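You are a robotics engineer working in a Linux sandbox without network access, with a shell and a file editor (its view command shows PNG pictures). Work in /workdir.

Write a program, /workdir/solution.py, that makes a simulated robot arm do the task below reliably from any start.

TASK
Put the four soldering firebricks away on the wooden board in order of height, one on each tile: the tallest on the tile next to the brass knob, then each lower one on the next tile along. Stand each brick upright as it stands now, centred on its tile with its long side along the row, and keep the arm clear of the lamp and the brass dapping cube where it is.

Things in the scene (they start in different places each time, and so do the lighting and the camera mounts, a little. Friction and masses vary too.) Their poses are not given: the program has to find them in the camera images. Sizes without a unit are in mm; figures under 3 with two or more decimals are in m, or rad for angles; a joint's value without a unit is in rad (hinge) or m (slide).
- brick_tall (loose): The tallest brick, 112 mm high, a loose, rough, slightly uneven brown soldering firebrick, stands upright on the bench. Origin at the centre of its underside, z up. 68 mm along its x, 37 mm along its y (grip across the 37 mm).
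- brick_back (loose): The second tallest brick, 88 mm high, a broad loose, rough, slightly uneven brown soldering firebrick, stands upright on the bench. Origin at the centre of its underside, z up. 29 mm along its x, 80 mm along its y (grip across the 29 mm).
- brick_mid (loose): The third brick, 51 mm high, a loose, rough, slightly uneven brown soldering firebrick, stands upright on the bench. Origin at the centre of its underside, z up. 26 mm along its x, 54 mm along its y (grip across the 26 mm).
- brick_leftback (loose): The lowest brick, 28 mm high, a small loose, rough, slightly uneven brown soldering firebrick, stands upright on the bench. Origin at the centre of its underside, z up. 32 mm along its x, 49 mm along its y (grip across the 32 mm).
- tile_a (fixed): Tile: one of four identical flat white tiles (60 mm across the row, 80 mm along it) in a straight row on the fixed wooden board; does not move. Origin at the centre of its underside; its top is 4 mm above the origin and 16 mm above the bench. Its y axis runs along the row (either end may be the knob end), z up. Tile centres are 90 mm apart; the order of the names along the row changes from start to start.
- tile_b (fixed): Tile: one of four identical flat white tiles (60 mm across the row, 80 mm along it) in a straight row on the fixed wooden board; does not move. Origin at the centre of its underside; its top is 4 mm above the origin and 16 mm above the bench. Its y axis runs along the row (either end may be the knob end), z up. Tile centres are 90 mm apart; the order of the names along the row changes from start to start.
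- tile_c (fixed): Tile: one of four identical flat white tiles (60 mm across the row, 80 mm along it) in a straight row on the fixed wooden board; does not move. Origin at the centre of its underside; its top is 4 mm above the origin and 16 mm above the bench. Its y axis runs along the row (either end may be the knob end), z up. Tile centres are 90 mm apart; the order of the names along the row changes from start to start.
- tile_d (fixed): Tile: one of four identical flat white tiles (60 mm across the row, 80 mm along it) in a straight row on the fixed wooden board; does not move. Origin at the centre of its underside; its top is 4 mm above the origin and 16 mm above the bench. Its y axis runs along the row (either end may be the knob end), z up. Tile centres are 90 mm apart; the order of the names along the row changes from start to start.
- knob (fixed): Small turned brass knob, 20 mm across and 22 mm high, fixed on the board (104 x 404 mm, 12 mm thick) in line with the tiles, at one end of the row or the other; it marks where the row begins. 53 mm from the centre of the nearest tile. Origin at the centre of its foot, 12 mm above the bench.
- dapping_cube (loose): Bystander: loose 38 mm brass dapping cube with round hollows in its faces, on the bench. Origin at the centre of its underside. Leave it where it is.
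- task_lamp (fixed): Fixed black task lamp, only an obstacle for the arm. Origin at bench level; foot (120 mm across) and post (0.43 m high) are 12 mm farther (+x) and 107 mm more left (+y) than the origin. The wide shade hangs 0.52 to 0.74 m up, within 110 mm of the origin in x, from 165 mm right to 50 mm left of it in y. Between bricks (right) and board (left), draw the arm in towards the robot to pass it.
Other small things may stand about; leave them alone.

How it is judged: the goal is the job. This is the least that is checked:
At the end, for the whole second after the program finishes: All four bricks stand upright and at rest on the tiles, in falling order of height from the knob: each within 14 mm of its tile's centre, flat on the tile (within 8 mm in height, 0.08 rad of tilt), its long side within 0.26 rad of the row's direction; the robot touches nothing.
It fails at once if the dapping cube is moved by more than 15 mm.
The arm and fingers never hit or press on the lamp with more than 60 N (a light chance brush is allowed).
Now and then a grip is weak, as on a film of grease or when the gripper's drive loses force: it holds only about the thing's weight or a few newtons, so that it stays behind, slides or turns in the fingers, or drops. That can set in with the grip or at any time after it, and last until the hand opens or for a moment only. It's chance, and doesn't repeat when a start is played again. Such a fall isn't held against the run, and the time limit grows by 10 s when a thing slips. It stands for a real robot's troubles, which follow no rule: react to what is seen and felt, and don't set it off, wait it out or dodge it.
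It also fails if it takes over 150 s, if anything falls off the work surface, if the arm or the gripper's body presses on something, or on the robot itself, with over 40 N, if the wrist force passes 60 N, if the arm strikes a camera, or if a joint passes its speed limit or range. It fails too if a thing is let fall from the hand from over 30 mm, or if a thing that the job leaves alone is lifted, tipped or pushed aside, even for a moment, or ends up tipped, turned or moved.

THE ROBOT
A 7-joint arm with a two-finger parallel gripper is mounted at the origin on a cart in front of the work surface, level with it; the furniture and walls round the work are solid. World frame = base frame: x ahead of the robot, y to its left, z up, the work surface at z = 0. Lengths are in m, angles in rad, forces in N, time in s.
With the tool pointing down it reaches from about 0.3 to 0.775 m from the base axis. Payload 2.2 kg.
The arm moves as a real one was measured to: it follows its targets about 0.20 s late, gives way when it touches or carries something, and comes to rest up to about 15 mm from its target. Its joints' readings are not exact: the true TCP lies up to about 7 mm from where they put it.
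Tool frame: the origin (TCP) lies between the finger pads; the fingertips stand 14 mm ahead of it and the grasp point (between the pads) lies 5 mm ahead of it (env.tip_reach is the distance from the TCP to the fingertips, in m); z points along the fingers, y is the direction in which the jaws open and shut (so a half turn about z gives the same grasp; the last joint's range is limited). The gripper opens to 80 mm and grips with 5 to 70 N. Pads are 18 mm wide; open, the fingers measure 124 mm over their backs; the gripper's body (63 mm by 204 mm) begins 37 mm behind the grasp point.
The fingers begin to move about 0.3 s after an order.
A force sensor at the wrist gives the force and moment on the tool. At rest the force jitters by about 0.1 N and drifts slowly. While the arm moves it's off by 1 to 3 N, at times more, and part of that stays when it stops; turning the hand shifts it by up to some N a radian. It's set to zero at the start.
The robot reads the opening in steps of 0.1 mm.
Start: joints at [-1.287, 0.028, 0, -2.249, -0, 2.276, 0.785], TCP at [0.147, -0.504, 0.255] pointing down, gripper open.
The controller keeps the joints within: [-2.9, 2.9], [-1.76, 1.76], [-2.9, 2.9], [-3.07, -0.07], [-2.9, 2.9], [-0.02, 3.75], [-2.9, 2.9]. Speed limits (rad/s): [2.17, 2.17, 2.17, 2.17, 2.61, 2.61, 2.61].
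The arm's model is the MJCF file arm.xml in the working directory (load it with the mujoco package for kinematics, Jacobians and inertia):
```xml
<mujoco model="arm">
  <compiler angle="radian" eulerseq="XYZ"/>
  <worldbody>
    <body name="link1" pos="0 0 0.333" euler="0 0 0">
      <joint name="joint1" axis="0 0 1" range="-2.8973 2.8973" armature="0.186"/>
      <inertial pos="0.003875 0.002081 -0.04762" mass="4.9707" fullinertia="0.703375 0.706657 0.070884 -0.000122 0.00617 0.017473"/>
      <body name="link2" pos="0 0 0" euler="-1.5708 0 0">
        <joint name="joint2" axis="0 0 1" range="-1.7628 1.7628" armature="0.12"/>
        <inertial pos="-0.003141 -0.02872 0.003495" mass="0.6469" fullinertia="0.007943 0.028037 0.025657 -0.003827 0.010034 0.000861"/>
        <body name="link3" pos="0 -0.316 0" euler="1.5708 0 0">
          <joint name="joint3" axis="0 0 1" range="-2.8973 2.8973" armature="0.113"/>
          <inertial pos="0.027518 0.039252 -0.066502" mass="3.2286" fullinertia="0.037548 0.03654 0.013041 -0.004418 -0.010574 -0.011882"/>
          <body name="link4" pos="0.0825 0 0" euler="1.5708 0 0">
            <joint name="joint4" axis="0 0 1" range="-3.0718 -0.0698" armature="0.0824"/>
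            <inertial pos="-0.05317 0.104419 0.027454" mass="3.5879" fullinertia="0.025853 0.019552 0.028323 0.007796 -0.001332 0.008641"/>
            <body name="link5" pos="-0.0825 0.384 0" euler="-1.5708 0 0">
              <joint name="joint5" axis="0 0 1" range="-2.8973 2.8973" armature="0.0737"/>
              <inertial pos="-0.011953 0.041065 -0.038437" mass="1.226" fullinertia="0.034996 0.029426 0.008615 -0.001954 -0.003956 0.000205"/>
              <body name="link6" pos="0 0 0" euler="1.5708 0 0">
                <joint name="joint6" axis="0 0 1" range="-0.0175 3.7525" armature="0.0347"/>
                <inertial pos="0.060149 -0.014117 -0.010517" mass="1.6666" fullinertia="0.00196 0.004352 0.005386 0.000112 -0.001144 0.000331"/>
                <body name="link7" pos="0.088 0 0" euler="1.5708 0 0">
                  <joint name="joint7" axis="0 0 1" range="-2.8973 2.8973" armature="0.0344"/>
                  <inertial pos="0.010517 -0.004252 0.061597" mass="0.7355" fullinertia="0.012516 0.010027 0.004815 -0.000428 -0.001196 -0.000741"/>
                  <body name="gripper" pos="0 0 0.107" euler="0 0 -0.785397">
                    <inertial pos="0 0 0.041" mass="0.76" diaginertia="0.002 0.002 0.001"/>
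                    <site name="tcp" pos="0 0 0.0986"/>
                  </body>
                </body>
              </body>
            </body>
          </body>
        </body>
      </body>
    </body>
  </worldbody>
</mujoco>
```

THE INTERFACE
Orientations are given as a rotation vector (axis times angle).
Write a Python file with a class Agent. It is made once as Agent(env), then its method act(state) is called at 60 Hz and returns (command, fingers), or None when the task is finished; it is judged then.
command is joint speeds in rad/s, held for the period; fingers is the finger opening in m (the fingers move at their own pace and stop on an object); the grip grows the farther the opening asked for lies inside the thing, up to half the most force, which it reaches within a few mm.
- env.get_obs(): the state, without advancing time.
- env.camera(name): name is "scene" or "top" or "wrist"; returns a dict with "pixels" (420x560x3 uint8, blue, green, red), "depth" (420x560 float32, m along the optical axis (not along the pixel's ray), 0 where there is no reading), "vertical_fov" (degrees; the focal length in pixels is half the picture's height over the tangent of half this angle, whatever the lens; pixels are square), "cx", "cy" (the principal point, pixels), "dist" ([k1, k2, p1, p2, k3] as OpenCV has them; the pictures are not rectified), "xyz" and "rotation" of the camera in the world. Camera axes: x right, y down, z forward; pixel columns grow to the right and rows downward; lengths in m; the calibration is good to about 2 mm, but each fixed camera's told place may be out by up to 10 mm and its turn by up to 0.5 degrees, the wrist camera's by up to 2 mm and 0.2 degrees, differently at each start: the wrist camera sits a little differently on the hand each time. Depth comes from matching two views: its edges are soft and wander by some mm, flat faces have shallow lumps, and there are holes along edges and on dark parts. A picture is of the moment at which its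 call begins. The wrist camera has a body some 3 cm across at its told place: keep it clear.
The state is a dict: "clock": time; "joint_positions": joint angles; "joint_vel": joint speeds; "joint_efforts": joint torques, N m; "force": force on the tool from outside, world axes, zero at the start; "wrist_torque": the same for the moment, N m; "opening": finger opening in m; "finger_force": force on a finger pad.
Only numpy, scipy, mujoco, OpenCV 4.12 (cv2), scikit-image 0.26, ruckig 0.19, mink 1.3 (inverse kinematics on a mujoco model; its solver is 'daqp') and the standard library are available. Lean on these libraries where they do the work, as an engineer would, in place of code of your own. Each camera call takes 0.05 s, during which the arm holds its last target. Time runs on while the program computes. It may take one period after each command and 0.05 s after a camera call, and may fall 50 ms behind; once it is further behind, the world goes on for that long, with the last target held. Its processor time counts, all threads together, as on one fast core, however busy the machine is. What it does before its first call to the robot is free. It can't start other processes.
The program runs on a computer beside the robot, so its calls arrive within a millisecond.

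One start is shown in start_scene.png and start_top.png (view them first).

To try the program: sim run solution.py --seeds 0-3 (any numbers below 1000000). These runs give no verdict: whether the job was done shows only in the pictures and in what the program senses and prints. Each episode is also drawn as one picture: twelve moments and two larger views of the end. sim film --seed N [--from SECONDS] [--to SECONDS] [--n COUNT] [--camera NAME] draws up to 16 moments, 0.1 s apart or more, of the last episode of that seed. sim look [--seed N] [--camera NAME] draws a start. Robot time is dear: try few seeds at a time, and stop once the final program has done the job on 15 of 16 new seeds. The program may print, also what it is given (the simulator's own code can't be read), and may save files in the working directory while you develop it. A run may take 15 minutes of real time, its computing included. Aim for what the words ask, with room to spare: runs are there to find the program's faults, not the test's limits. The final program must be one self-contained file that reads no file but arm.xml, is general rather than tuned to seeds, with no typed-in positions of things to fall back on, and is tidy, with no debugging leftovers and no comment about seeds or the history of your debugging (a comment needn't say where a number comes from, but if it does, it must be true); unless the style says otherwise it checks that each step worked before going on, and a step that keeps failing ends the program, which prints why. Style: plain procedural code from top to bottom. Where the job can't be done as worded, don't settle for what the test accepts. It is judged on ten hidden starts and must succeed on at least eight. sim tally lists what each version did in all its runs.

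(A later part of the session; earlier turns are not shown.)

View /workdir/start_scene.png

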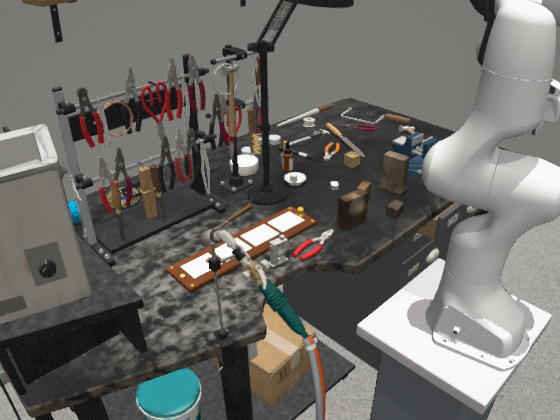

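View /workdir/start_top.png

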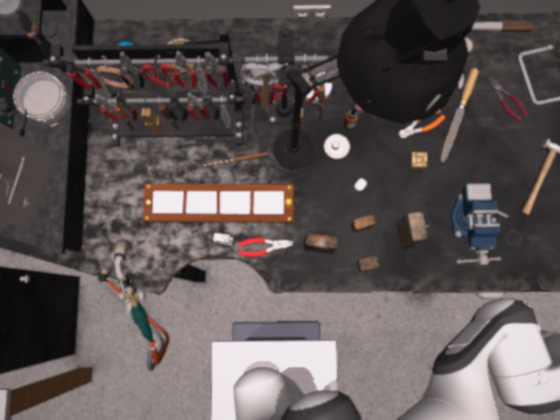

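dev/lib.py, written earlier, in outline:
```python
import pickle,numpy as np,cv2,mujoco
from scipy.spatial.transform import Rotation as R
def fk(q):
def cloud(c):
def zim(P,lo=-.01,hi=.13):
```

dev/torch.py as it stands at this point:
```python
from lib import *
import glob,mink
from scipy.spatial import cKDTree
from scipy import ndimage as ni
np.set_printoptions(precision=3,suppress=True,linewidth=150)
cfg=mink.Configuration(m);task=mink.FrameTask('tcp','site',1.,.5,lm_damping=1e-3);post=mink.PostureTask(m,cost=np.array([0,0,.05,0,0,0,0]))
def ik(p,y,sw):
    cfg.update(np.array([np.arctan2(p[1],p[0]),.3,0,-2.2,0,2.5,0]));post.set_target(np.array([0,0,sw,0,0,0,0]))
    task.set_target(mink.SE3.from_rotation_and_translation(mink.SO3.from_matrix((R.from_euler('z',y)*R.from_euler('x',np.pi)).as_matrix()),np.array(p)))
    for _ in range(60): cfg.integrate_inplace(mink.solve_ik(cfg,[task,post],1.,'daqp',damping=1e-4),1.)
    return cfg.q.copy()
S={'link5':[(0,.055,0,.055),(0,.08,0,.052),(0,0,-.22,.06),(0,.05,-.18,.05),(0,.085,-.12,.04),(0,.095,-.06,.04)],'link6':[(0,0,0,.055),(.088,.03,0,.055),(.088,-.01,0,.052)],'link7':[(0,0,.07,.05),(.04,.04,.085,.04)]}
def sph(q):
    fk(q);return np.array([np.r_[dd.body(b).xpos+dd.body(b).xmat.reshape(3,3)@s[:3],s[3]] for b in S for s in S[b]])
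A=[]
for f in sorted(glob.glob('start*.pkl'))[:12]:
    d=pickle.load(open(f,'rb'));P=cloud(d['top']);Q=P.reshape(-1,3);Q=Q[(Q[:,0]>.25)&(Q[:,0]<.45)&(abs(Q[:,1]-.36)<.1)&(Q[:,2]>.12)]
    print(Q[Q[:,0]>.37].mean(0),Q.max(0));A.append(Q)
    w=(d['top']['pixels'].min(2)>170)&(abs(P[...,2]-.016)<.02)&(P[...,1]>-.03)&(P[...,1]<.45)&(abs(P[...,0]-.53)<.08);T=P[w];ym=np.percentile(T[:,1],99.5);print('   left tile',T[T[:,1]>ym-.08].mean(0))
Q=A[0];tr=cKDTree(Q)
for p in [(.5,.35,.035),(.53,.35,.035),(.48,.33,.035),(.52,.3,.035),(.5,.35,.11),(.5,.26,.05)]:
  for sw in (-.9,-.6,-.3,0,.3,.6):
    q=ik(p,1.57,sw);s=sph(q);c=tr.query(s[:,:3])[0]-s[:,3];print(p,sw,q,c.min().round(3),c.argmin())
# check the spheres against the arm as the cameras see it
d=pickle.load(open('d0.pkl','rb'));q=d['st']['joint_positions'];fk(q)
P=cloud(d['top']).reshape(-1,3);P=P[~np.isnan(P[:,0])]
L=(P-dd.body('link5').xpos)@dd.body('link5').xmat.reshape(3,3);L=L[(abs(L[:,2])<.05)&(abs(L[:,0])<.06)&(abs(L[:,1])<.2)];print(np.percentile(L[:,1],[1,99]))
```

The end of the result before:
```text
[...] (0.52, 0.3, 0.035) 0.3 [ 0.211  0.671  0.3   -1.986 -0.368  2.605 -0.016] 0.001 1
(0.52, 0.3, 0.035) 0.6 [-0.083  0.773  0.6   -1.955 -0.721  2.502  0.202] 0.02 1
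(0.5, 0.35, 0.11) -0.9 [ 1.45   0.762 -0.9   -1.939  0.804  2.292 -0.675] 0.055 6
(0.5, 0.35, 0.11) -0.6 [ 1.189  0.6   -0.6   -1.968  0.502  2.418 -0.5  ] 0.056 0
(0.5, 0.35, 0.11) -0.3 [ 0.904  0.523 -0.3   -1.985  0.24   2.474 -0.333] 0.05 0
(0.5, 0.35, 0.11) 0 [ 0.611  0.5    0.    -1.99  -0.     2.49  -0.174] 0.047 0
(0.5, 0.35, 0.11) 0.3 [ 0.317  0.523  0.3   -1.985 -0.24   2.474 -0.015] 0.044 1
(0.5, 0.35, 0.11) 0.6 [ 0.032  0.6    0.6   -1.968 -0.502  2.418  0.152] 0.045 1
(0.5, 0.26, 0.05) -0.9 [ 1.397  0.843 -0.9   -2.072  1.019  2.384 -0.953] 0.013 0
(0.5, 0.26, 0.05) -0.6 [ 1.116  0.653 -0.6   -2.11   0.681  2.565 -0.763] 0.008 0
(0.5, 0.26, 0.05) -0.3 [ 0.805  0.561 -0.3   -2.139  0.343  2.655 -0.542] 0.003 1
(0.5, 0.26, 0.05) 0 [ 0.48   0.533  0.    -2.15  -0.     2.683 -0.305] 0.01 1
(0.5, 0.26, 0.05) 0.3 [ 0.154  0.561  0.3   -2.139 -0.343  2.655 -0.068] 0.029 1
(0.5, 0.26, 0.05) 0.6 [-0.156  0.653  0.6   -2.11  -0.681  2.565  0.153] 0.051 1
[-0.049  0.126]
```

```bash
cd /workdir/dev; python - <<'E'
s=open('torch.py').read()
s=s.replace("def ik(p,y,sw):","def ik(p,y,sw,lean=0):").replace("R.from_euler('x',np.pi))","R.from_euler('x',np.pi)*R.from_euler('y',lean))")
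s=s[:s.index('A=[]')]+'''
for f in sorted(glob.glob('start*.pkl'))[:12]+['d0.pkl']:
    d=pickle.load(open(f,'rb'));P=cloud(d['top']);Q=P.reshape(-1,3);Q=Q[(Q[:,0]>.2)&(Q[:,0]<.45)&(abs(Q[:,1]-.36)<.1)&(Q[:,2]>.12)]
    w=(d['top']['pixels'].min(2)>170)&(abs(P[...,2]-.016)<.02)&(P[...,1]>-.03)&(P[...,1]<.45)&(abs(P[...,0]-.53)<.08);T=P[w];ym=np.percentile(T[:,1],99.5);p=T[T[:,1]>ym-.08].mean(0)+[0,0,.019];tr=cKDTree(Q)
    o=[]
    for lean in (0,.3):
      for sw in (-.6,0,.5,.8,1.1):
        q=ik(p,1.57,sw,lean);s=sph(q);c=tr.query(s[:,:3])[0]-s[:,3];o.append(c.min())
    print(p,np.array(o))
for sw in (.5,.8,1.1): print(ik(p,1.57,sw),ik(p,1.57,sw,.3))
'''
exec(s)
E
```

```text
[0.521 0.286 0.031] [ 0.009 -0.006  0.022  0.042  0.057  0.045  0.033  0.029  0.07   0.095]
[0.531 0.316 0.031] [ 0.006 -0.009  0.012  0.031  0.044  0.035  0.023  0.022  0.057  0.079]
[0.508 0.295 0.035] [ 0.004 -0.009  0.019  0.04   0.055  0.039  0.028  0.025  0.068  0.093]
[0.517 0.3   0.034] [-0.001 -0.008  0.024  0.044  0.058  0.037  0.028  0.03   0.073  0.098]
[0.523 0.327 0.036] [ 0.005 -0.014  0.002  0.02   0.033  0.024  0.014  0.01   0.047  0.071]
[0.536 0.318 0.042] [ 0.015 -0.002  0.011  0.028  0.042  0.039  0.029  0.021  0.051  0.075]
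[0.534 0.331 0.034] [ 0.011 -0.008  0.006  0.022  0.035  0.031  0.021  0.014  0.048  0.071]
[0.543 0.284 0.036] [0.021 0.009 0.033 0.052 0.066 0.06  0.049 0.043 0.077 0.101]
[0.524 0.285 0.031] [0.013 0.004 0.037 0.058 0.072 0.054 0.043 0.044 0.085 0.109]
[0.548 0.311 0.046] [0.018 0.001 0.018 0.034 0.047 0.048 0.036 0.029 0.057 0.081]
[0.546 0.321 0.041] [0.019 0.001 0.011 0.026 0.039 0.039 0.029 0.02  0.049 0.071]
[0.509 0.286 0.035] [-0.006 -0.017  0.017  0.039  0.054  0.034  0.023  0.022  0.069  0.095]
[0.501 0.334 0.032] [-0.003 -0.023 -0.     0.018  0.032  0.013  0.005  0.006  0.049  0.071]
[ 0.077  0.742  0.5   -1.956 -0.613  2.544  0.202] [ 0.023  0.726  0.5   -2.088 -0.174  2.864 -0.229]
[-0.194  0.903  0.8   -1.919 -0.959  2.383  0.391] [-0.314  0.929  0.8   -2.028 -0.859  2.714  0.232]
[-0.418  1.185  1.1   -1.888 -1.303  2.114  0.517] [-0.567  1.261  1.1   -1.978 -1.326  2.401  0.441]
```

```bash
cd /workdir/dev; python - <<'E'
from lib import *
import glob
from scipy import ndimage as ni
np.set_printoptions(precision=3,suppress=True,linewidth=150)
ims=[]
for f in ['d0.pkl']+sorted(glob.glob('start*.pkl'))[4:7]:
    d=pickle.load(open(f,'rb'));row=[np.full((450,450,3),255,np.uint8) for _ in range(2)]
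    for n,col in (('top',(0,0,255)),('scene',(255,0,0))):
      c=d[n];P=cloud(c);D=c['depth'];rng=ni.maximum_filter(D,3)-ni.minimum_filter(np.where(D>0,D,9),3)
      for k,cc in (((rng>=.03),tuple(200 if x==0 else x for x in col)),((rng<.03),col)):
        Q=P[k&(P[...,0]>.2)&(P[...,0]<.5)&(abs(P[...,1]-.36)<.12)&(P[...,2]>.08)]
        for p in Q:
            cv2.circle(row[0],(int((.5-p[1])*1500),int((.5-p[0])*1500)),1,cc);cv2.circle(row[1],(int((p[0]-.2)*1500),int((.3-p[2])*1500)),1,cc)
    for r in row: r[::75]=170;r[:,::75]=170
    ims.append(np.vstack(row))
cv2.imwrite('../m.png',np.hstack(ims))
E
```

View /workdir/m.png

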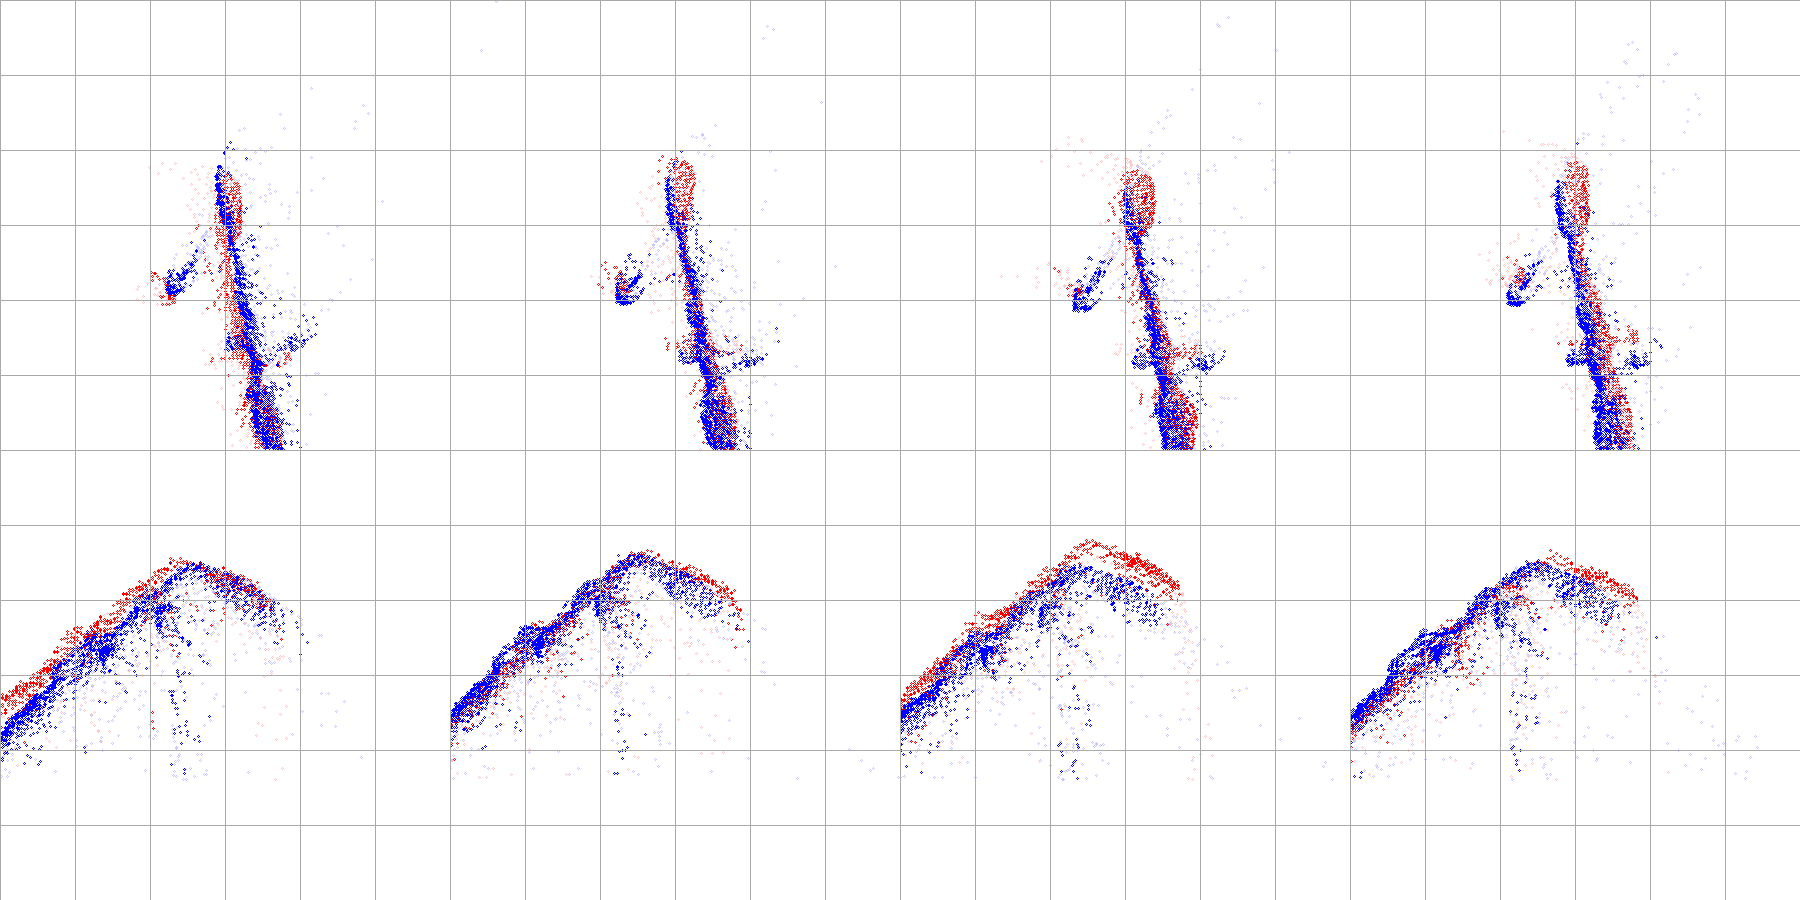

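```bash
cd /workdir; cat > solution.py <<'E'
"""Stand four firebricks on a row of tiles, tallest next to the brass knob.

The job is written as generators: each yield hands one command to the robot.
A *pose* is [x, y, z, yaw, lean, roll, swivel] of the TCP; swivel is joint 3.
A *frame* is a 4x4 matrix. A brick's frame is at its middle, with x along its
long side, y across it and z towards its top.
"""
from itertools import product
from types import SimpleNamespace

import cv2
import mink
import mujoco
import numpy as np
import ruckig
from scipy import ndimage
from scipy.interpolate import CubicSpline
from scipy.optimize import least_squares
from scipy.spatial import cKDTree
from scipy.spatial.transform import Rotation

# The things, tallest brick first: length, width, height.
BRICKS = {"brick_tall": (0.068, 0.037, 0.112), "brick_back": (0.080, 0.029, 0.088),
          "brick_mid": (0.054, 0.026, 0.051), "brick_leftback": (0.049, 0.032, 0.028)}
TILE_SIZE = np.array([0.080, 0.060])
TILE_TOP = 0.016
TILE_STEPS = 0.090 * (np.arange(4) - 1.5)
KNOB_STEP = TILE_STEPS[-1] + 0.053
LAMP_POST_TOP = 0.43
LAMP_SHADE_BOTTOM = 0.52

# The arm. Stiffness, damping and friction are rounded from a fit to a recorded motion.
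DT = 1 / 60
SPEED_LIMITS = np.array([2.17, 2.17, 2.17, 2.17, 2.61, 2.61, 2.61])
JOINT_STIFFNESS = np.array([50, 46, 63, 19, 96, 73, 39])
JOINT_DAMPING = np.array([7.2, 10.5, 3.7, 4.2, 2.5, 8.3, 4.8])
JOINT_FRICTION = np.array([0.85, 1.0, 0.95, 0.95, 0.7, 1.2, 0.65])
TOOL_STIFFNESS = 415
TOOL_DAMPING = 32
DELAY_STEPS = 6
ARM_SPHERES = {"link5": [(0, 0.055, 0, 0.055), (0, 0.08, 0, 0.052), (0, 0, -0.22, 0.06),
                         (0, 0.05, -0.18, 0.05), (0, 0.085, -0.12, 0.04), (0, 0.095, -0.06, 0.04)],
               "link6": [(0, 0, 0, 0.055), (0.088, 0.03, 0, 0.055), (0.088, -0.01, 0, 0.052)],
               "link7": [(0, 0, 0.07, 0.05), (0.04, 0.04, 0.085, 0.04)]}
SWIVELS = (0.0, 0.5, -0.5, 0.8, 1.0)
MAX_OPENING = 0.080
GRASP_AHEAD = 0.005

# The map of the bench: corner, cell size and number of cells.
MAP_CORNER = np.array([0.1, -0.8])
CELL = 0.004
MAP_SHAPE = (200, 400)

BUMP_FORCE = 20.0
TOUCH_FORCE = 3.0
PLACE_TOLERANCE = 0.007
TRIES = 5


class StepFailed(Exception):
    """A step did not work; it may be tried again."""


class GiveUp(Exception):
    """The job cannot be finished."""


# ---------------------------------------------------------------- geometry

def frame(position, rotation=Rotation.identity()):
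    result = np.eye(4)
    result[:3, :3] = rotation.as_matrix()
    result[:3, 3] = position
    return result


def apply(transform, points):
    return points @ transform[:3, :3].T + transform[:3, 3]


def local(transform, points):
    return (points - transform[:3, 3]) @ transform[:3, :3]


def heading(vector):
    return np.arctan2(vector[1], vector[0])


def wrap(angle, period=2 * np.pi):
    return (angle + period / 2) % period - period / 2


def pose_rotation(pose):
    return Rotation.from_euler("ZYX", pose[..., 3:6] + [0, 0, np.pi])


def pose_frame(pose):
    return frame(pose[:3], pose_rotation(pose))


def frame_pose(hand, swivel=0.0):
    """The pose of a hand frame, its yaw unwrapped into the last joint's range."""
    yaw, lean, roll = Rotation.from_matrix(hand[:3, :3]).as_euler("ZYX")
    middle = heading(hand[:2, 3]) + np.pi / 4
    return np.r_[hand[:3, 3], middle + wrap(yaw - middle), lean, wrap(roll - np.pi), swivel]


def raised(pose, height):
    return pose + [0, 0, height, 0, 0, 0, 0]


def box_distance(points, size):
    """Signed distance from a box centred on the origin."""
    over = np.abs(points) - np.asarray(size) / 2
    return np.linalg.norm(np.maximum(over, 0), axis=-1) + np.minimum(over.max(axis=-1), 0)


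def box_surface(size, spacing):
    axes = [np.linspace(-s / 2, s / 2, int(np.ceil(s / spacing)) + 1) for s in size]
    points = np.stack(np.meshgrid(*axes), -1).reshape(-1, 3)
    return points[box_distance(points, size) > -1e-6]


def rectangle(points):
    """Centre, long and short side, and heading of the long side, seen from above."""
    centre, sides, degrees = cv2.minAreaRect(np.float32(points[:, :2] * 1000))
    yaw = np.radians(degrees) + (np.pi / 2 if sides[0] < sides[1] else 0)
    return np.array(centre) / 1000, np.sort(sides)[::-1] / 1000, wrap(yaw, np.pi)


# ---------------------------------------------------------------- kinematics

def tool_frame(robot, joints=None):
    """The tool's frame at these joint angles, or at the measured ones."""
    robot.arm.update(robot.state["joint_positions"] if joints is None else joints)
    return robot.arm.get_transform_frame_to_world("tcp", "site").as_matrix()


def solve_joints(robot, pose, near=None):
    """Joint angles for a pose, or None if it is out of reach or too near a joint limit."""
    azimuth = heading(pose)
    guess = [azimuth - pose[6], 0.4, pose[6], -2.1, 0, 2.5, np.clip(np.pi / 4 + azimuth - pose[3], -2.7, 2.7)]
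    robot.arm.update(np.array(guess) if near is None else near)
    robot.tool_task.set_target(mink.SE3.from_matrix(pose_frame(pose)))
    robot.elbow_task.set_target(np.eye(7)[2] * pose[6])
    for _ in range(25):
        change = mink.solve_ik(robot.arm, [robot.tool_task, robot.elbow_task], 1.0, "daqp", damping=1e-5,
                               limits=robot.limits)
        robot.arm.integrate_inplace(change, 1.0)
        if np.abs(change).max() < 0.004:
            break
    joints = robot.arm.q.copy()
    reached = np.linalg.norm(robot.tool_task.compute_error(robot.arm)) < 0.002
    inside = np.abs(joints[:, None] - robot.arm.model.jnt_range).min() > 0.06
    return joints if reached and inside else None


def hand_boxes(robot, opening):
    """Centre and size, in the tool frame, of the fingers, the gripper's body and the camera."""
    finger = opening / 2 + 0.011
    return [((0, finger, -0.009), (0.020, 0.022, 0.046)), ((0, -finger, -0.009), (0.020, 0.022, 0.046)),
            ((0, 0, -0.067), (0.063, 0.204, 0.070)), (robot.camera_offset, (0.036, 0.036, 0.036))]


def arm_gap(robot, world, joints):
    """Room between the forearm and wrist and whatever stands on or hangs over the bench."""
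    robot.arm.update(joints)
    centres, radii = [], []
    for link, spheres in ARM_SPHERES.items():
        body, spheres = robot.arm.data.body(link), np.array(spheres)
        centres.append(body.xpos + spheres[:, :3] @ body.xmat.reshape(3, 3).T)
        radii.append(spheres[:, 3])
    distances = world.obstacles.query(np.vstack(centres), distance_upper_bound=0.12)[0]
    return (distances - np.concatenate(radii)).min()


# ---------------------------------------------------------------- motion

def track(robot, joints, integrate=True):
    """One period of following a joint reference, making up for lag, friction and load."""
    recent = robot.references = robot.references[1:] + [joints]
    speed = (recent[-1] - recent[-2]) / DT
    acceleration = (recent[-1] - 2 * recent[-2] + recent[-3]) / DT ** 2
    error = recent[0] - robot.state["joint_positions"]
    if integrate:
        rate = 2.0 if np.abs(speed).max() < 0.1 else 0.3
        robot.bias = np.clip(robot.bias + rate * error * DT, -0.06, 0.06)
    robot.sliding = np.clip(robot.sliding + speed * DT / 0.002, -1, 1)

    robot.arm.update(joints)
    jacobian = robot.arm.get_frame_jacobian("tcp", "site")[:3]
    coupling = jacobian.T @ jacobian
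    torque = (robot.arm.get_inertia_matrix() @ acceleration + JOINT_DAMPING * speed
              + TOOL_DAMPING * coupling @ speed + 0.8 * JOINT_FRICTION * robot.sliding)
    lead = np.linalg.solve(np.diag(JOINT_STIFFNESS) + TOOL_STIFFNESS * coupling, torque)
    target = np.clip(joints + lead + robot.bias + 0.5 * error, *robot.arm.model.jnt_range.T)
    command = np.clip((target - robot.target) / DT, -0.9 * SPEED_LIMITS, 0.9 * SPEED_LIMITS)
    robot.target = robot.target + command * DT
    yield command, robot.fingers


def hold(robot, seconds, integrate=True):
    for _ in range(round(seconds / DT)):
        yield from track(robot, robot.references[-1], integrate)


def settle(robot, tolerance=0.003):
    """Wait, for a second at most, until the tool is still and at its pose."""
    for _ in range(60):
        yield from hold(robot, DT)
        miss = np.linalg.norm(tool_frame(robot)[:3, 3] - robot.pose[:3])
        if miss < tolerance and np.abs(robot.state["joint_vel"]).max() < 0.02:
            return


def joint_path(robot, poses):
    """Joint angles along poses that start at the present one, or None."""
    path = [robot.references[-1]]
    for pose in poses[1:]:
        path.append(solve_joints(robot, pose, path[-1]))
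        if path[-1] is None:
            return None
    return np.array(path)


def follow(robot, poses, path, speed, stop=lambda: False, ramp=0.45):
    """Run along a path; brake and return True as soon as stop() says so."""
    durations = np.maximum(np.linalg.norm(np.diff(poses[:, :3], axis=0), axis=1) / speed,
                           (np.abs(np.diff(path, axis=0)) / (0.6 * SPEED_LIMITS)).max(axis=1))
    knots = np.r_[0, np.cumsum(ndimage.gaussian_filter1d(durations, 1.5) + 1e-5)]
    joints_at, pose_at = CubicSpline(knots, path), CubicSpline(knots, poses)
    timer, wish, now = ruckig.Ruckig(1, DT), ruckig.InputParameter(1), ruckig.OutputParameter(1)
    wish.target_position = [knots[-1]]
    wish.max_velocity, wish.max_acceleration, wish.max_jerk = [1.0], [1.4 / ramp], [5 / ramp ** 2]
    force, stopped, bumped, result = robot.state["force"], False, False, ruckig.Result.Working
    while result == ruckig.Result.Working:
        result = timer.update(wish, now)
        now.pass_to_input(wish)
        progress = min(now.new_position[0], knots[-1])
        robot.pose = pose_at(progress)
        yield from track(robot, joints_at(progress))
        bumped = bumped or np.linalg.norm(robot.state["force"] - force) > BUMP_FORCE
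        if not stopped and (bumped or stop()):
            stopped = True
            wish.control_interface = ruckig.ControlInterface.Velocity
    if bumped:
        yield from give_way(robot)
        raise StepFailed("the hand ran into something")
    return stopped


def move_straight(robot, goal, speed, stop=lambda: False, ramp=0.45):
    count = 4 + int(np.linalg.norm((goal - robot.pose) * [1, 1, 1, 0.1, 0.1, 0.1, 0.1]) / 0.015)
    poses = np.linspace(robot.pose, goal, count)
    path = joint_path(robot, poses)
    if path is None:
        raise StepFailed("a straight move is out of reach")
    return (yield from follow(robot, poses, path, speed, stop, ramp))


def give_way(robot):
    """Stop pressing: take the place where the tool is as its pose."""
    goal = np.r_[tool_frame(robot)[:3, 3], robot.pose[3:]]
    yield from move_straight(robot, goal, 0.05, ramp=0.15)


def set_fingers(robot, opening):
    """Order an opening and wait until the fingers reach it or stop on something."""
    robot.fingers = opening
    seen = []
    while len(seen) < 100:
        yield from hold(robot, DT, integrate=False)
        seen.append(robot.state["opening"])
        if abs(seen[-1] - opening) < 0.002 or (len(seen) > 30 and np.ptp(seen[-8:]) < 0.0003):
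            return


# ---------------------------------------------------------------- seeing

def picture(robot, name, edge):
    """A camera's picture with a world point per pixel; NaN in holes and on depth steps over edge."""
    shot = robot.env.camera(name)
    rows, columns = shot["depth"].shape
    focal = rows / 2 / np.tan(np.radians(shot["vertical_fov"]) / 2)
    lens = np.array([[focal, 0, shot["cx"]], [0, focal, shot["cy"]], [0, 0, 1]])
    if name not in robot.rays:
        pixels = np.dstack(np.meshgrid(np.arange(columns), np.arange(rows))).astype(float)
        flat = cv2.undistortPoints(pixels.reshape(-1, 1, 2), lens, np.asarray(shot["dist"]))
        robot.rays[name] = np.dstack([flat.reshape(rows, columns, 2), np.ones((rows, columns))])
    depth = cv2.medianBlur(shot["depth"], 3)
    step = cv2.morphologyEx(depth, cv2.MORPH_GRADIENT, np.ones((3, 3), np.uint8))
    depth[(depth == 0) | (step > edge)] = np.nan
    camera = frame(shot["xyz"], Rotation.from_rotvec(shot["rotation"]))
    return SimpleNamespace(colour=shot["pixels"], camera=camera,
                           points=apply(camera, robot.rays[name] * depth[..., None]))


def top_picture(robot):
    """The top camera's picture, levelled so that the bench is at z = 0."""
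    view = picture(robot, "top", 0.03)
    sample = view.points[::3, ::3].reshape(-1, 3)
    sample = sample[np.abs(sample[:, 2]) < 0.04]
    terms = np.c_[sample[:, :2], np.ones(len(sample))]
    plane = np.array([0, 0, np.median(sample[:, 2])])
    for band in (0.015, 0.008, 0.005, 0.004, 0.003):
        near = np.abs(sample[:, 2] - terms @ plane) < band
        plane = np.linalg.lstsq(terms[near], sample[near, 2], rcond=None)[0]
    view.points[..., 2] -= view.points[..., :2] @ plane[:2] + plane[2]
    return view


def blobs(mask, trim, least):
    """The mask's connected patches of at least so many pixels, without slivers thinner than trim."""
    mask = cv2.morphologyEx(np.uint8(mask), cv2.MORPH_OPEN, np.ones((trim, trim), np.uint8))
    count, labels, stats, _ = cv2.connectedComponentsWithStats(mask, connectivity=4)
    return [labels == k for k in range(1, count) if stats[k, cv2.CC_STAT_AREA] >= least]


def find_row(view):
    """The four tile centres, from right to left, in the top camera's picture."""
    level = np.abs(view.points[..., 2] - TILE_TOP) < 0.008
    whiteness = view.colour.min(axis=2)
    white = level & (whiteness > 0.5 * np.percentile(whiteness[level], 98))
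    joined = cv2.morphologyEx(np.uint8(white), cv2.MORPH_CLOSE, np.ones((7, 7), np.uint8))
    size = np.array([np.ptp(TILE_STEPS) + TILE_SIZE[0], TILE_SIZE[1]])
    for blob in blobs(joined, 11, 1000):
        centre, sides, yaw = rectangle(view.points[blob & level])
        if np.abs(sides - size).max() < 0.02:
            along = np.array([np.cos(yaw), np.sin(yaw), 0]) * np.sign(np.sin(yaw))
            return np.r_[centre, TILE_TOP] + TILE_STEPS[:, None] * along
    raise GiveUp("the row of tiles is not in sight")


def find_standing_brick(view, name):
    """The frame of the brown top face that best matches a brick's size and height."""
    size = np.array(BRICKS[name])
    matches = []
    for blob in blobs(np.abs(view.points[..., 2] - size[2]) < 0.007, 3, 40):
        centre, sides, yaw = rectangle(view.points[blob])
        blue, green, red = view.colour[blob].mean(axis=0)
        misfit = np.abs(sides + 0.004 - size[:2]).sum() + 2 * abs(np.median(view.points[blob, 2]) - size[2])
        if red > 1.08 * blue and red > green and misfit < 0.024:
            matches.append((misfit, frame(np.r_[centre, size[2] / 2], Rotation.from_euler("z", yaw))))
    if not matches:
        raise GiveUp(f"{name} is not in sight")
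    return min(matches, key=lambda match: match[0])[1]


def cells(points):
    index = ((points[..., :2] - MAP_CORNER) / CELL).astype(int)
    return np.clip(index[..., 0], 0, MAP_SHAPE[0] - 1), np.clip(index[..., 1], 0, MAP_SHAPE[1] - 1)


def scenery(robot, view, bricks):
    """The points of the top picture that are neither arm nor brick."""
    points = view.points[np.isfinite(view.points[..., 2])]
    tool = tool_frame(robot)[:3, 3]
    bones = np.vstack([[0, 0, 0], robot.arm.data.xpos[1:], tool])
    skeleton = np.linspace(bones[:-1], bones[1:], 8).reshape(-1, 3)
    keep = np.isinf(cKDTree(skeleton).query(points, distance_upper_bound=0.15)[0])
    for brick in bricks:
        keep &= box_distance(local(brick.frame, points), brick.size) > 0.014
    return points[keep]


def map_bench(world, points, camera):
    """Fill in the height map, the distance to the bench's edge and the obstacles for the arm."""
    heights = np.full(MAP_SHAPE, -np.inf)
    standing = points[(points[:, 2] > -0.03) & (points[:, 2] < LAMP_POST_TOP + 0.02)]
    np.maximum.at(heights, cells(standing), standing[:, 2])
    below = points[points[:, 2] < -0.03]
    bench = np.ones(MAP_SHAPE, bool)
    bench[cells(below + (camera - below) * below[:, 2:] / (below[:, 2:] - camera[2]))] = False
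    heights[~bench] = np.maximum(heights[~bench], 0)
    nearest = ndimage.distance_transform_edt(np.isinf(heights), return_distances=False, return_indices=True)
    world.heights = heights[tuple(nearest)]
    world.edge = CELL * ndimage.distance_transform_edt(bench)
    underside = points[points[:, 2] > LAMP_SHADE_BOTTOM]
    underside[:, 2] = LAMP_SHADE_BOTTOM - 0.02
    world.obstacles = cKDTree(np.vstack([points[points[:, 2] > 0.04], underside]))


def heights_with_bricks(world, without=None):
    heights = world.heights.copy()
    for brick in world.bricks:
        if brick is not without:
            points = apply(brick.frame, box_surface(brick.size, 0.003))
            np.maximum.at(heights, cells(points), points[:, 2])
    return heights


def measure_tiles(view, tiles):
    """Centres of the tiles that lie wholly in a wrist picture, by their place in the row."""
    level = np.abs(view.points[..., 2] - TILE_TOP) < 0.012
    blue, _, red = np.moveaxis(view.colour.astype(float), 2, 0)
    along = (tiles[-1] - tiles[0]) / np.linalg.norm(tiles[-1] - tiles[0])
    on_board = np.abs((view.points - tiles[0]) @ np.cross(along, [0, 0, 1])) < 0.06
    pale = level & on_board & (blue > 0.7 * red) & (blue > 60)
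    found = {}
    for blob in blobs(pale, 7, 3000):
        height = np.median(view.points[blob, 2])
        rays = view.points[blob] - view.camera[:3, 3]
        centre, sides, _ = rectangle(view.camera[:3, 3] + rays * (height - view.camera[2, 3]) / rays[:, 2:])
        misses = np.linalg.norm(tiles[:, :2] - centre, axis=1)
        if np.abs(sides - TILE_SIZE).max() < 0.005 and misses.min() < 0.035:
            found[misses.argmin()] = np.r_[centre, height]
    return found


def measure_brick(view, brick):
    """A standing brick's frame from its top face in a wrist picture."""
    top = brick.frame[2, 3] + brick.size[2] / 2
    near = np.linalg.norm(view.points[..., :2] - brick.frame[:2, 3], axis=2) < brick.size[0] / 2 + 0.03
    for blob in blobs(near & (np.abs(view.points[..., 2] - top) < 0.010), 9, 1000):
        points = view.points[blob]
        height = np.median(points[:, 2])
        centre, sides, yaw = rectangle(points[np.abs(points[:, 2] - height) < 0.003])
        if np.abs(sides - brick.size[:2]).max() < 0.007:
            return frame(np.r_[centre, height - brick.size[2] / 2], Rotation.from_euler("z", yaw))
    raise StepFailed(f"{brick.name} does not stand where it should")


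def measure_held(robot, brick, held):
    """The held brick's frame in the tool frame; between flat pads it can only slide and pivot."""
    hand = tool_frame(robot)
    points = picture(robot, "wrist", 0.004).points[::3, ::3].reshape(-1, 3)
    lowest = apply(hand @ held, box_surface(brick.size, 1.0))[:, 2].min()
    points = local(hand, points[points[:, 2] > lowest + 0.006])
    points = points[(np.abs(points[:, 1]) < robot.state["opening"] / 2 - 0.004)
                    & (box_distance(local(held, points), brick.size) < 0.02)]
    if len(points) < 50:
        raise StepFailed(f"{brick.name} is not to be seen in the hand")

    def moved(slip):
        return frame([slip[0], 0, slip[1]], Rotation.from_euler("y", slip[2])) @ held

    def misfit(slip):
        return np.r_[box_distance(local(moved(slip), points), brick.size), slip * [0.1, 0.1, 0.005]]

    return moved(least_squares(misfit, np.zeros(3), loss="soft_l1", f_scale=0.001, x_scale=[1, 1, 30]).x)


# ---------------------------------------------------------------- planning

def hand_gap(robot, heights, pose, opening):
    """Room between the hand and whatever reaches above its fingertips."""
    rows, columns = np.nonzero(heights > max(pose[2] - robot.env.tip_reach - 0.002, 0.008))
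    points = np.c_[MAP_CORNER + CELL * (np.c_[rows, columns] + 0.5), heights[rows, columns]]
    points = points[np.linalg.norm(points[:, :2] - pose[:2], axis=1) < 0.16]
    columns = np.vstack([np.minimum(points, [np.inf, np.inf, pose[2] + up]) for up in (0.0, 0.04, 0.08)])
    columns = local(pose_frame(pose), columns)
    return min(box_distance(columns - centre, size).min(initial=1.0) for centre, size in hand_boxes(robot, opening))


def best_pose(robot, world, hands, opening, without=None):
    """Of these hand frames, the reachable pose with most room and, next, least turning."""
    heights = heights_with_bricks(world, without)
    options = []
    for hand in hands:
        room = hand_gap(robot, heights, frame_pose(hand), opening)
        for swivel in SWIVELS if room > 0 else ():
            pose = frame_pose(hand, swivel)
            joints = solve_joints(robot, pose)
            gap = -1 if joints is None else arm_gap(robot, world, joints)
            if gap > 0.008:
                turning = abs(pose[3] - robot.pose[3]) + abs(swivel)
                options.append((min(room, 0.025) + min(gap, 0.04) - 0.001 * turning, pose))
            if gap > 0.04:
                break
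    if not options:
        raise StepFailed("there is no room for the hand")
    return max(options, key=lambda option: option[0])[1]


def routes(robot, world, goal, brick, held):
    """Ways to the goal, or to just above it, that skim over everything; the best first.

    A carried brick is best kept low over flat ground and away from the bench's edge.
    """
    weights = np.array([1, 1, 0, 0.1, 0.1, 0.1, 0.1])
    span = np.linalg.norm((goal - robot.pose) * weights)
    share = np.linspace(0, 1, 6 + int(span / 0.009))
    line = robot.pose + share[:, None] * (goal - robot.pose)
    opening = max(robot.fingers, robot.state["opening"])
    shape = np.vstack([box_surface(size, 0.014) + centre for centre, size in hand_boxes(robot, opening)])
    if brick:
        load = apply(held, box_surface(brick.size, 0.014))
        shape = np.vstack([shape, load])
    shape = np.einsum("nij,kj->nki", pose_rotation(line).as_matrix(), shape)
    heights = heights_with_bricks(world, brick)
    padded = ndimage.maximum_filter(heights, 5)
    highest, lowest = ndimage.maximum_filter(heights, 17), ndimage.minimum_filter(heights, 17)
    across = np.cross([0, 0, 1], (goal - robot.pose)[:3])[:2] / max(span, 0.2)
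    bows = np.linspace(-0.09, 0.09, 7 if brick else 3)
    options = []
    for first, second in product(bows, bows):
        poses = line.copy()
        poses[:, :2] += np.interp(share, [0, 0.35, 0.8, 1], [0, first, second, 0])[:, None] * across
        needed = (padded[cells(poses[:, None, :2] + shape[..., :2])] - shape[..., 2]).max(axis=1)
        needed = np.maximum(needed + (0.018 if brick else 0.03), line[:, 2])
        run = np.r_[0, np.cumsum(np.linalg.norm(np.diff(poses, axis=0) * weights, axis=1))]
        poses[:, 2] = (needed - np.maximum(np.abs(run - run[:, None]) - 0.012, 0)).max(axis=1)
        poses = np.vstack([robot.pose, poses])
        lengths = np.linalg.norm(np.diff(poses[:, :3], axis=0), axis=1)
        risk = 0
        if brick:
            under = cells(poses[1:])
            fall = poses[1:, 2] + shape[:, -len(load):, 2].min(axis=1) - lowest[under]
            risk = fall + highest[under] - lowest[under] + 4 * np.maximum(0.07 + fall / 2 - world.edge[under], 0)
        options.append((np.sum(lengths * (0.05 + risk)), poses))
    return [poses for _, poses in sorted(options, key=lambda option: option[0])]


def rounded(poses):
    """The same way in even steps, with its corners rounded."""
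    steps = np.linalg.norm(np.diff(poses, axis=0) * [1, 1, 1, 0.1, 0.1, 0.1, 0.1], axis=1)
    run = np.r_[0, np.cumsum(steps + 1e-7)]
    even = np.linspace(0, run[-1], 6 + int(run[-1] / 0.008))
    poses = np.column_stack([np.interp(even, run, column) for column in poses.T])
    mirrored = np.pad(poses, ((8, 8), (0, 0)), "reflect", reflect_type="odd")
    return ndimage.gaussian_filter1d(mirrored, 1.7, axis=0)[8:-8]


def travel(robot, world, goal, brick=None, held=None):
    """Go to the goal, or as near above it as is clear, by a way that keeps the arm off the lamp."""
    for poses in routes(robot, world, goal, brick, held)[:12]:
        poses = rounded(poses)
        path = joint_path(robot, poses)
        if path is not None and min(arm_gap(robot, world, joints) for joints in path[3::2]) > 0.01:
            break
    else:
        raise StepFailed("there is no clear way for the arm")
    if brick:
        yield from follow(robot, poses, path, 0.2, lambda: not gripping(robot), ramp=0.5)
        check_grip(robot, brick)
    else:
        yield from follow(robot, poses, path, 0.4, ramp=0.55)
    yield from settle(robot)


# ---------------------------------------------------------------- the job

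def hand_down(position, yaw):
    return pose_frame(np.r_[position, yaw, 0, 0])


def gripping(robot):
    return robot.state["opening"] > robot.grip_width - 0.008


def check_grip(robot, brick):
    if not gripping(robot):
        raise StepFailed(f"{brick.name} slipped out of the fingers")


def survey(robot):
    """Find everything from above, then measure the row and find the knob with the wrist camera."""
    world = robot.world = SimpleNamespace()
    view = top_picture(robot)
    rough = find_row(view)
    world.bricks = [SimpleNamespace(name=name, size=np.array(size), frame=find_standing_brick(view, name))
                    for name, size in BRICKS.items()]
    points = scenery(robot, view, world.bricks)
    map_bench(world, points, view.camera[:3, 3])

    along = (rough[-1] - rough[0]) / np.ptp(TILE_STEPS)
    found, knob_heights = {}, []
    for end, step in ((-1, -0.10), (1, 0.115)):
        hand = hand_down(rough.mean(axis=0) + step * along + [0, 0, 0.21], heading(along))
        yield from travel(robot, world, best_pose(robot, world, [hand], MAX_OPENING))
        close = picture(robot, "wrist", 0.008)
        found.update(measure_tiles(close, rough))
        if not found:
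            raise GiveUp("the wrist camera sees no tile")
        shift = np.mean([centre - rough[k] for k, centre in found.items()], axis=0)
        spot = rough.mean(axis=0) + shift + end * KNOB_STEP * along
        there = close.points[np.linalg.norm(close.points[..., :2] - spot[:2], axis=2) < 0.012]
        knob_heights.append(np.percentile(there[:, 2], 90) - spot[2] if len(there) else 0.0)
    if len(found) < 2 or np.ptp(knob_heights) < 0.008:
        raise GiveUp("the tiles and the knob cannot be made out")

    slope, middle = np.polyfit(TILE_STEPS[list(found)], list(found.values()), 1)
    tiles = middle + TILE_STEPS[:, None] * slope / np.linalg.norm(slope)
    world.shift = np.r_[middle[:2] - rough.mean(axis=0)[:2], 0]
    map_bench(world, points + world.shift, view.camera[:3, 3] + world.shift)
    for brick, tile in zip(world.bricks, tiles if knob_heights[0] > knob_heights[1] else tiles[::-1]):
        brick.frame[:3, 3] += world.shift
        brick.home = frame(tile + [0, 0, brick.size[2] / 2], Rotation.from_euler("z", heading(slope)))
    return world


def open_width(brick):
    return min(brick.size[1] + 0.026, MAX_OPENING)


def grasps(brick):
    """The two hand frames that grip a standing brick from above, as deep as the hand and the ground allow."""
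    depth = min(0.024, brick.size[2] - 0.015) - GRASP_AHEAD
    return [brick.frame @ hand_down([0, 0, brick.size[2] / 2 - depth], yaw) for yaw in (0, np.pi)]


def pick(robot, world, brick):
    """Grip and lift a brick; return its frame in the tool frame, as known and as the camera sees it."""
    robot.fingers = MAX_OPENING
    pose = best_pose(robot, world, grasps(brick), open_width(brick), brick)
    yield from travel(robot, world, raised(pose, 0.085))
    brick.frame = measure_brick(picture(robot, "wrist", 0.008), brick)
    pose = best_pose(robot, world, grasps(brick), open_width(brick), brick)
    robot.fingers = open_width(brick)
    yield from travel(robot, world, raised(pose, 0.065))
    yield from move_straight(robot, pose, 0.12)
    yield from settle(robot, 0.0015)
    yield from set_fingers(robot, 0.0)
    robot.grip_width = brick.size[1]
    if abs(robot.state["opening"] - robot.grip_width) > 0.006:
        raise StepFailed(f"the fingers did not close on {brick.name}")
    held = np.linalg.inv(tool_frame(robot)) @ brick.frame
    held = frame(held[:3, 3] * [1, 0, 1], squared(held))
    seen = measure_held(robot, brick, held)
    yield from move_straight(robot, raised(robot.pose, 0.022), 0.08, ramp=0.3)
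    yield from settle(robot, 0.005)
    check_grip(robot, brick)
    return held, seen


def squared(held):
    """A held brick's rotation once the pads have turned it square to them."""
    axis = held[:3, np.abs(held[1, :3]).argmax()]
    return Rotation.align_vectors([0, np.sign(axis[1]), 0], axis)[0] * Rotation.from_matrix(held[:3, :3])


def regauge(robot, brick, held, seen):
    """Follow a brick that has slid or pivoted in the fingers."""
    now = measure_held(robot, brick, seen)
    return now @ np.linalg.inv(seen) @ held, now


def lower_until_touch(robot, depth):
    force = robot.state["force"][2]
    touched = yield from move_straight(robot, raised(robot.pose, -depth), 0.02,
                                       lambda: robot.state["force"][2] - force > TOUCH_FORCE, ramp=0.15)
    if not touched:
        raise StepFailed("the brick did not touch down")
    yield from give_way(robot)


def place(robot, world, brick, held, seen):
    """Carry the held brick to its tile, set it down and let go."""
    held, seen = regauge(robot, brick, held, seen)
    hands = [brick.home @ frame([0, 0, 0], Rotation.from_euler("z", yaw)) @ np.linalg.inv(held)
             for yaw in (0, np.pi)]
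    pose = best_pose(robot, world, hands, open_width(brick), brick)
    goal = pose_frame(pose) @ held
    yield from travel(robot, world, raised(pose, 0.022), brick, held)
    held, seen = regauge(robot, brick, held, seen)
    pose = frame_pose(goal @ np.linalg.inv(held), pose[6])
    yield from move_straight(robot, raised(pose, 0.007), 0.1)
    yield from settle(robot, 0.001)
    check_grip(robot, brick)
    yield from lower_until_touch(robot, 0.035)
    check_grip(robot, brick)
    brick.frame = goal
    yield from set_fingers(robot, open_width(brick))
    robot.fingers = MAX_OPENING
    yield from move_straight(robot, raised(robot.pose, 0.085), 0.2)
    yield from settle(robot)
    brick.frame = measure_brick(picture(robot, "wrist", 0.008), brick)


def at_home(brick):
    offset = np.linalg.inv(brick.home) @ brick.frame
    return (np.linalg.norm(offset[:3, 3]) < PLACE_TOLERANCE and offset[2, 2] > np.cos(0.08)
            and abs(wrap(heading(offset[:2, 0]), np.pi)) < 0.1)


def job(robot):
    robot.target = robot.state["joint_positions"].copy()
    robot.references = [robot.target] * (DELAY_STEPS + 1)
    hand = tool_frame(robot)
    robot.pose = frame_pose(hand, robot.target[2])
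    robot.camera_offset = local(hand, picture(robot, "wrist", 0.008).camera[:3, 3])
    try:
        world = yield from survey(robot)
        for brick in world.bricks:
            held, seen = yield from pick(robot, world, brick)
            yield from place(robot, world, brick, held, seen)
            print(brick.name, at_home(brick))
    except (GiveUp, StepFailed) as reason:
        print(f"Stopped: {reason}.")


class Agent:
    def __init__(self, env):
        model = mujoco.MjModel.from_xml_path("arm.xml")
        self.robot = SimpleNamespace(
            env=env, arm=mink.Configuration(model), limits=[mink.ConfigurationLimit(model)],
            tool_task=mink.FrameTask("tcp", "site", position_cost=1.0, orientation_cost=0.5, lm_damping=0.1),
            elbow_task=mink.PostureTask(model, cost=0.05 * np.eye(7)[2]),
            bias=np.zeros(7), sliding=np.zeros(7), fingers=MAX_OPENING, rays={})
        self.steps = job(self.robot)

    def act(self, state):
        self.robot.state = state
        return next(self.steps, None)
E
cat > dev/wrap.py <<'E'

# ---- development logging
import pickle as _pk, sys as _sys
_A=Agent; _log=[]; _pics=[]; _ev=[]; _R=[None]
class _Env:
    def __init__(s,e): s.e=e; s.tip_reach=e.tip_reach
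    def camera(s,n):
        c=s.e.camera(n); _pics.append((n,_R[0].state,dict(c),_sys._getframe(2).f_code.co_name)); return c
def _say(*a): print('%.1f'%_R[0].state['clock'],*a)
np.set_printoptions(precision=3,suppress=True,linewidth=170)
def _wrapgen(n):
    f=globals()[n]
    def g(*a,**k):
        _ev.append((_R[0].state['clock'],n)); return (yield from f(*a,**k))
    globals()[n]=g
for _n in ('pick','place','travel','lower_until_touch','set_fingers','move_straight','settle'): _wrapgen(_n)
_rg=regauge
def regauge(robot,brick,held,seen):
    h,s=_rg(robot,brick,held,seen); d=h@np.linalg.inv(held); a=Rotation.from_matrix(d[:3,:3]).as_rotvec()[1]
    if np.linalg.norm(d[:3,3])>.001 or abs(a)>.03: _say('SLIP',brick.name,d[:3,3]*1000,'%.3f'%a)
    return h,s
_pl=place
def place(robot,world,brick,*a):
    yield from _pl(robot,world,brick,*a)
    o=np.linalg.inv(brick.home)@brick.frame
    _say('placed',brick.name,(o[:3,3]*1000).round(1),'yaw %.3f'%wrap(heading(o[:2,0]),np.pi),'pose',robot.pose.round(2))
class Agent(_A):
    def __init__(s,env):
        super().__init__(_Env(env)); _R[0]=s.robot
    def dump(s):
        n='dev/run_%.5f.pkl'%[p for p in _pics if p[0]=='top'][0][2]['xyz'][0]; r=s.robot
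        w=getattr(r,'world',None)
        _pk.dump(dict(log=_log,pics=_pics,ev=_ev,world=w),open(n,'wb')); print(n)
        if w is not None and hasattr(w,'shift'):
            g=[(arm_gap(r,w,l[0]['joint_positions']),l[0]['clock']) for l in _log[::10]]; print('min arm gap',np.array(min(g)))
    def act(s,st):
        try: o=super().act(st)
        except Exception:
            import traceback; print(traceback.format_exc()); o=None
        r=s.robot; _log.append((st,r.references[0],r.target,r.fingers))
        if o is None: s.dump()
        return o
E
cat > go.sh <<'E'
cat solution.py dev/wrap.py $2 > dev/logged.py; sim run dev/logged.py --seeds $1
E
cat > dev/off.py <<'E'
import os,sys,glob,pickle,time;os.chdir('/workdir');sys.path.insert(0,'.')
from solution import *
np.set_printoptions(precision=3,suppress=True,linewidth=170)
class Env:
    tip_reach=.0136
    def camera(s,n): return s.d[n]
def mk(d,st):
    e=Env();e.d=d;r=Agent(e).robot;r.state=st;return r
if __name__=='__main__':
  st=pickle.load(open('dev/d0.pkl','rb'))['st']
  for f in sorted(glob.glob('dev/start*.pkl'))+['dev/d0.pkl']:
    r=mk(pickle.load(open(f,'rb')),st);t=time.time();v=top_picture(r);row=find_row(v)
    print(row[[0,3],:2].ravel(),*[find_standing_brick(v,n)[:2,3] for n in BRICKS],round(time.time()-t,2))
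E
python dev/off.py
```

```text
[0.513 0.017 0.52  0.287] [ 0.404 -0.126] [ 0.354 -0.265] [ 0.433 -0.371] [ 0.467 -0.235] 0.25
[0.509 0.048 0.532 0.317] [ 0.458 -0.227] [ 0.404 -0.104] [ 0.35 -0.24] [ 0.43  -0.361] 0.13
[0.484 0.03  0.51  0.299] [ 0.447 -0.248] [ 0.417 -0.365] [ 0.393 -0.131] [ 0.355 -0.263] 0.1
[0.538 0.031 0.517 0.301] [ 0.453 -0.219] [ 0.359 -0.251] [ 0.408 -0.1  ] [ 0.444 -0.353] 0.16
[0.504 0.06  0.523 0.329] [ 0.421 -0.351] [ 0.447 -0.223] [ 0.345 -0.244] [ 0.412 -0.113] 0.12
[0.513 0.051 0.536 0.32 ] [ 0.422 -0.356] [ 0.407 -0.132] [ 0.451 -0.24 ] [ 0.351 -0.25 ] 0.08
[0.512 0.063 0.534 0.332] [ 0.442 -0.354] [ 0.41  -0.123] [ 0.466 -0.221] [ 0.375 -0.244] 0.09
[0.524 0.015 0.543 0.285] [ 0.353 -0.246] [ 0.43  -0.372] [ 0.452 -0.244] [ 0.393 -0.128] 0.09
[0.518 0.016 0.526 0.286] [ 0.351 -0.247] [ 0.414 -0.345] [ 0.39  -0.105] [ 0.454 -0.23 ] 0.09
[0.525 0.043 0.548 0.312] [ 0.367 -0.252] [ 0.419 -0.125] [ 0.468 -0.233] [ 0.453 -0.351] 0.09
[0.533 0.052 0.546 0.321] [ 0.402 -0.117] [ 0.468 -0.248] [ 0.447 -0.359] [ 0.352 -0.236] 0.08
[0.512 0.017 0.509 0.287] [ 0.391 -0.134] [ 0.441 -0.385] [ 0.362 -0.272] [ 0.464 -0.242] 0.1
[0.526 0.064 0.502 0.333] [ 0.456 -0.216] [ 0.43  -0.359] [ 0.349 -0.254] [ 0.398 -0.121] 0.09
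```

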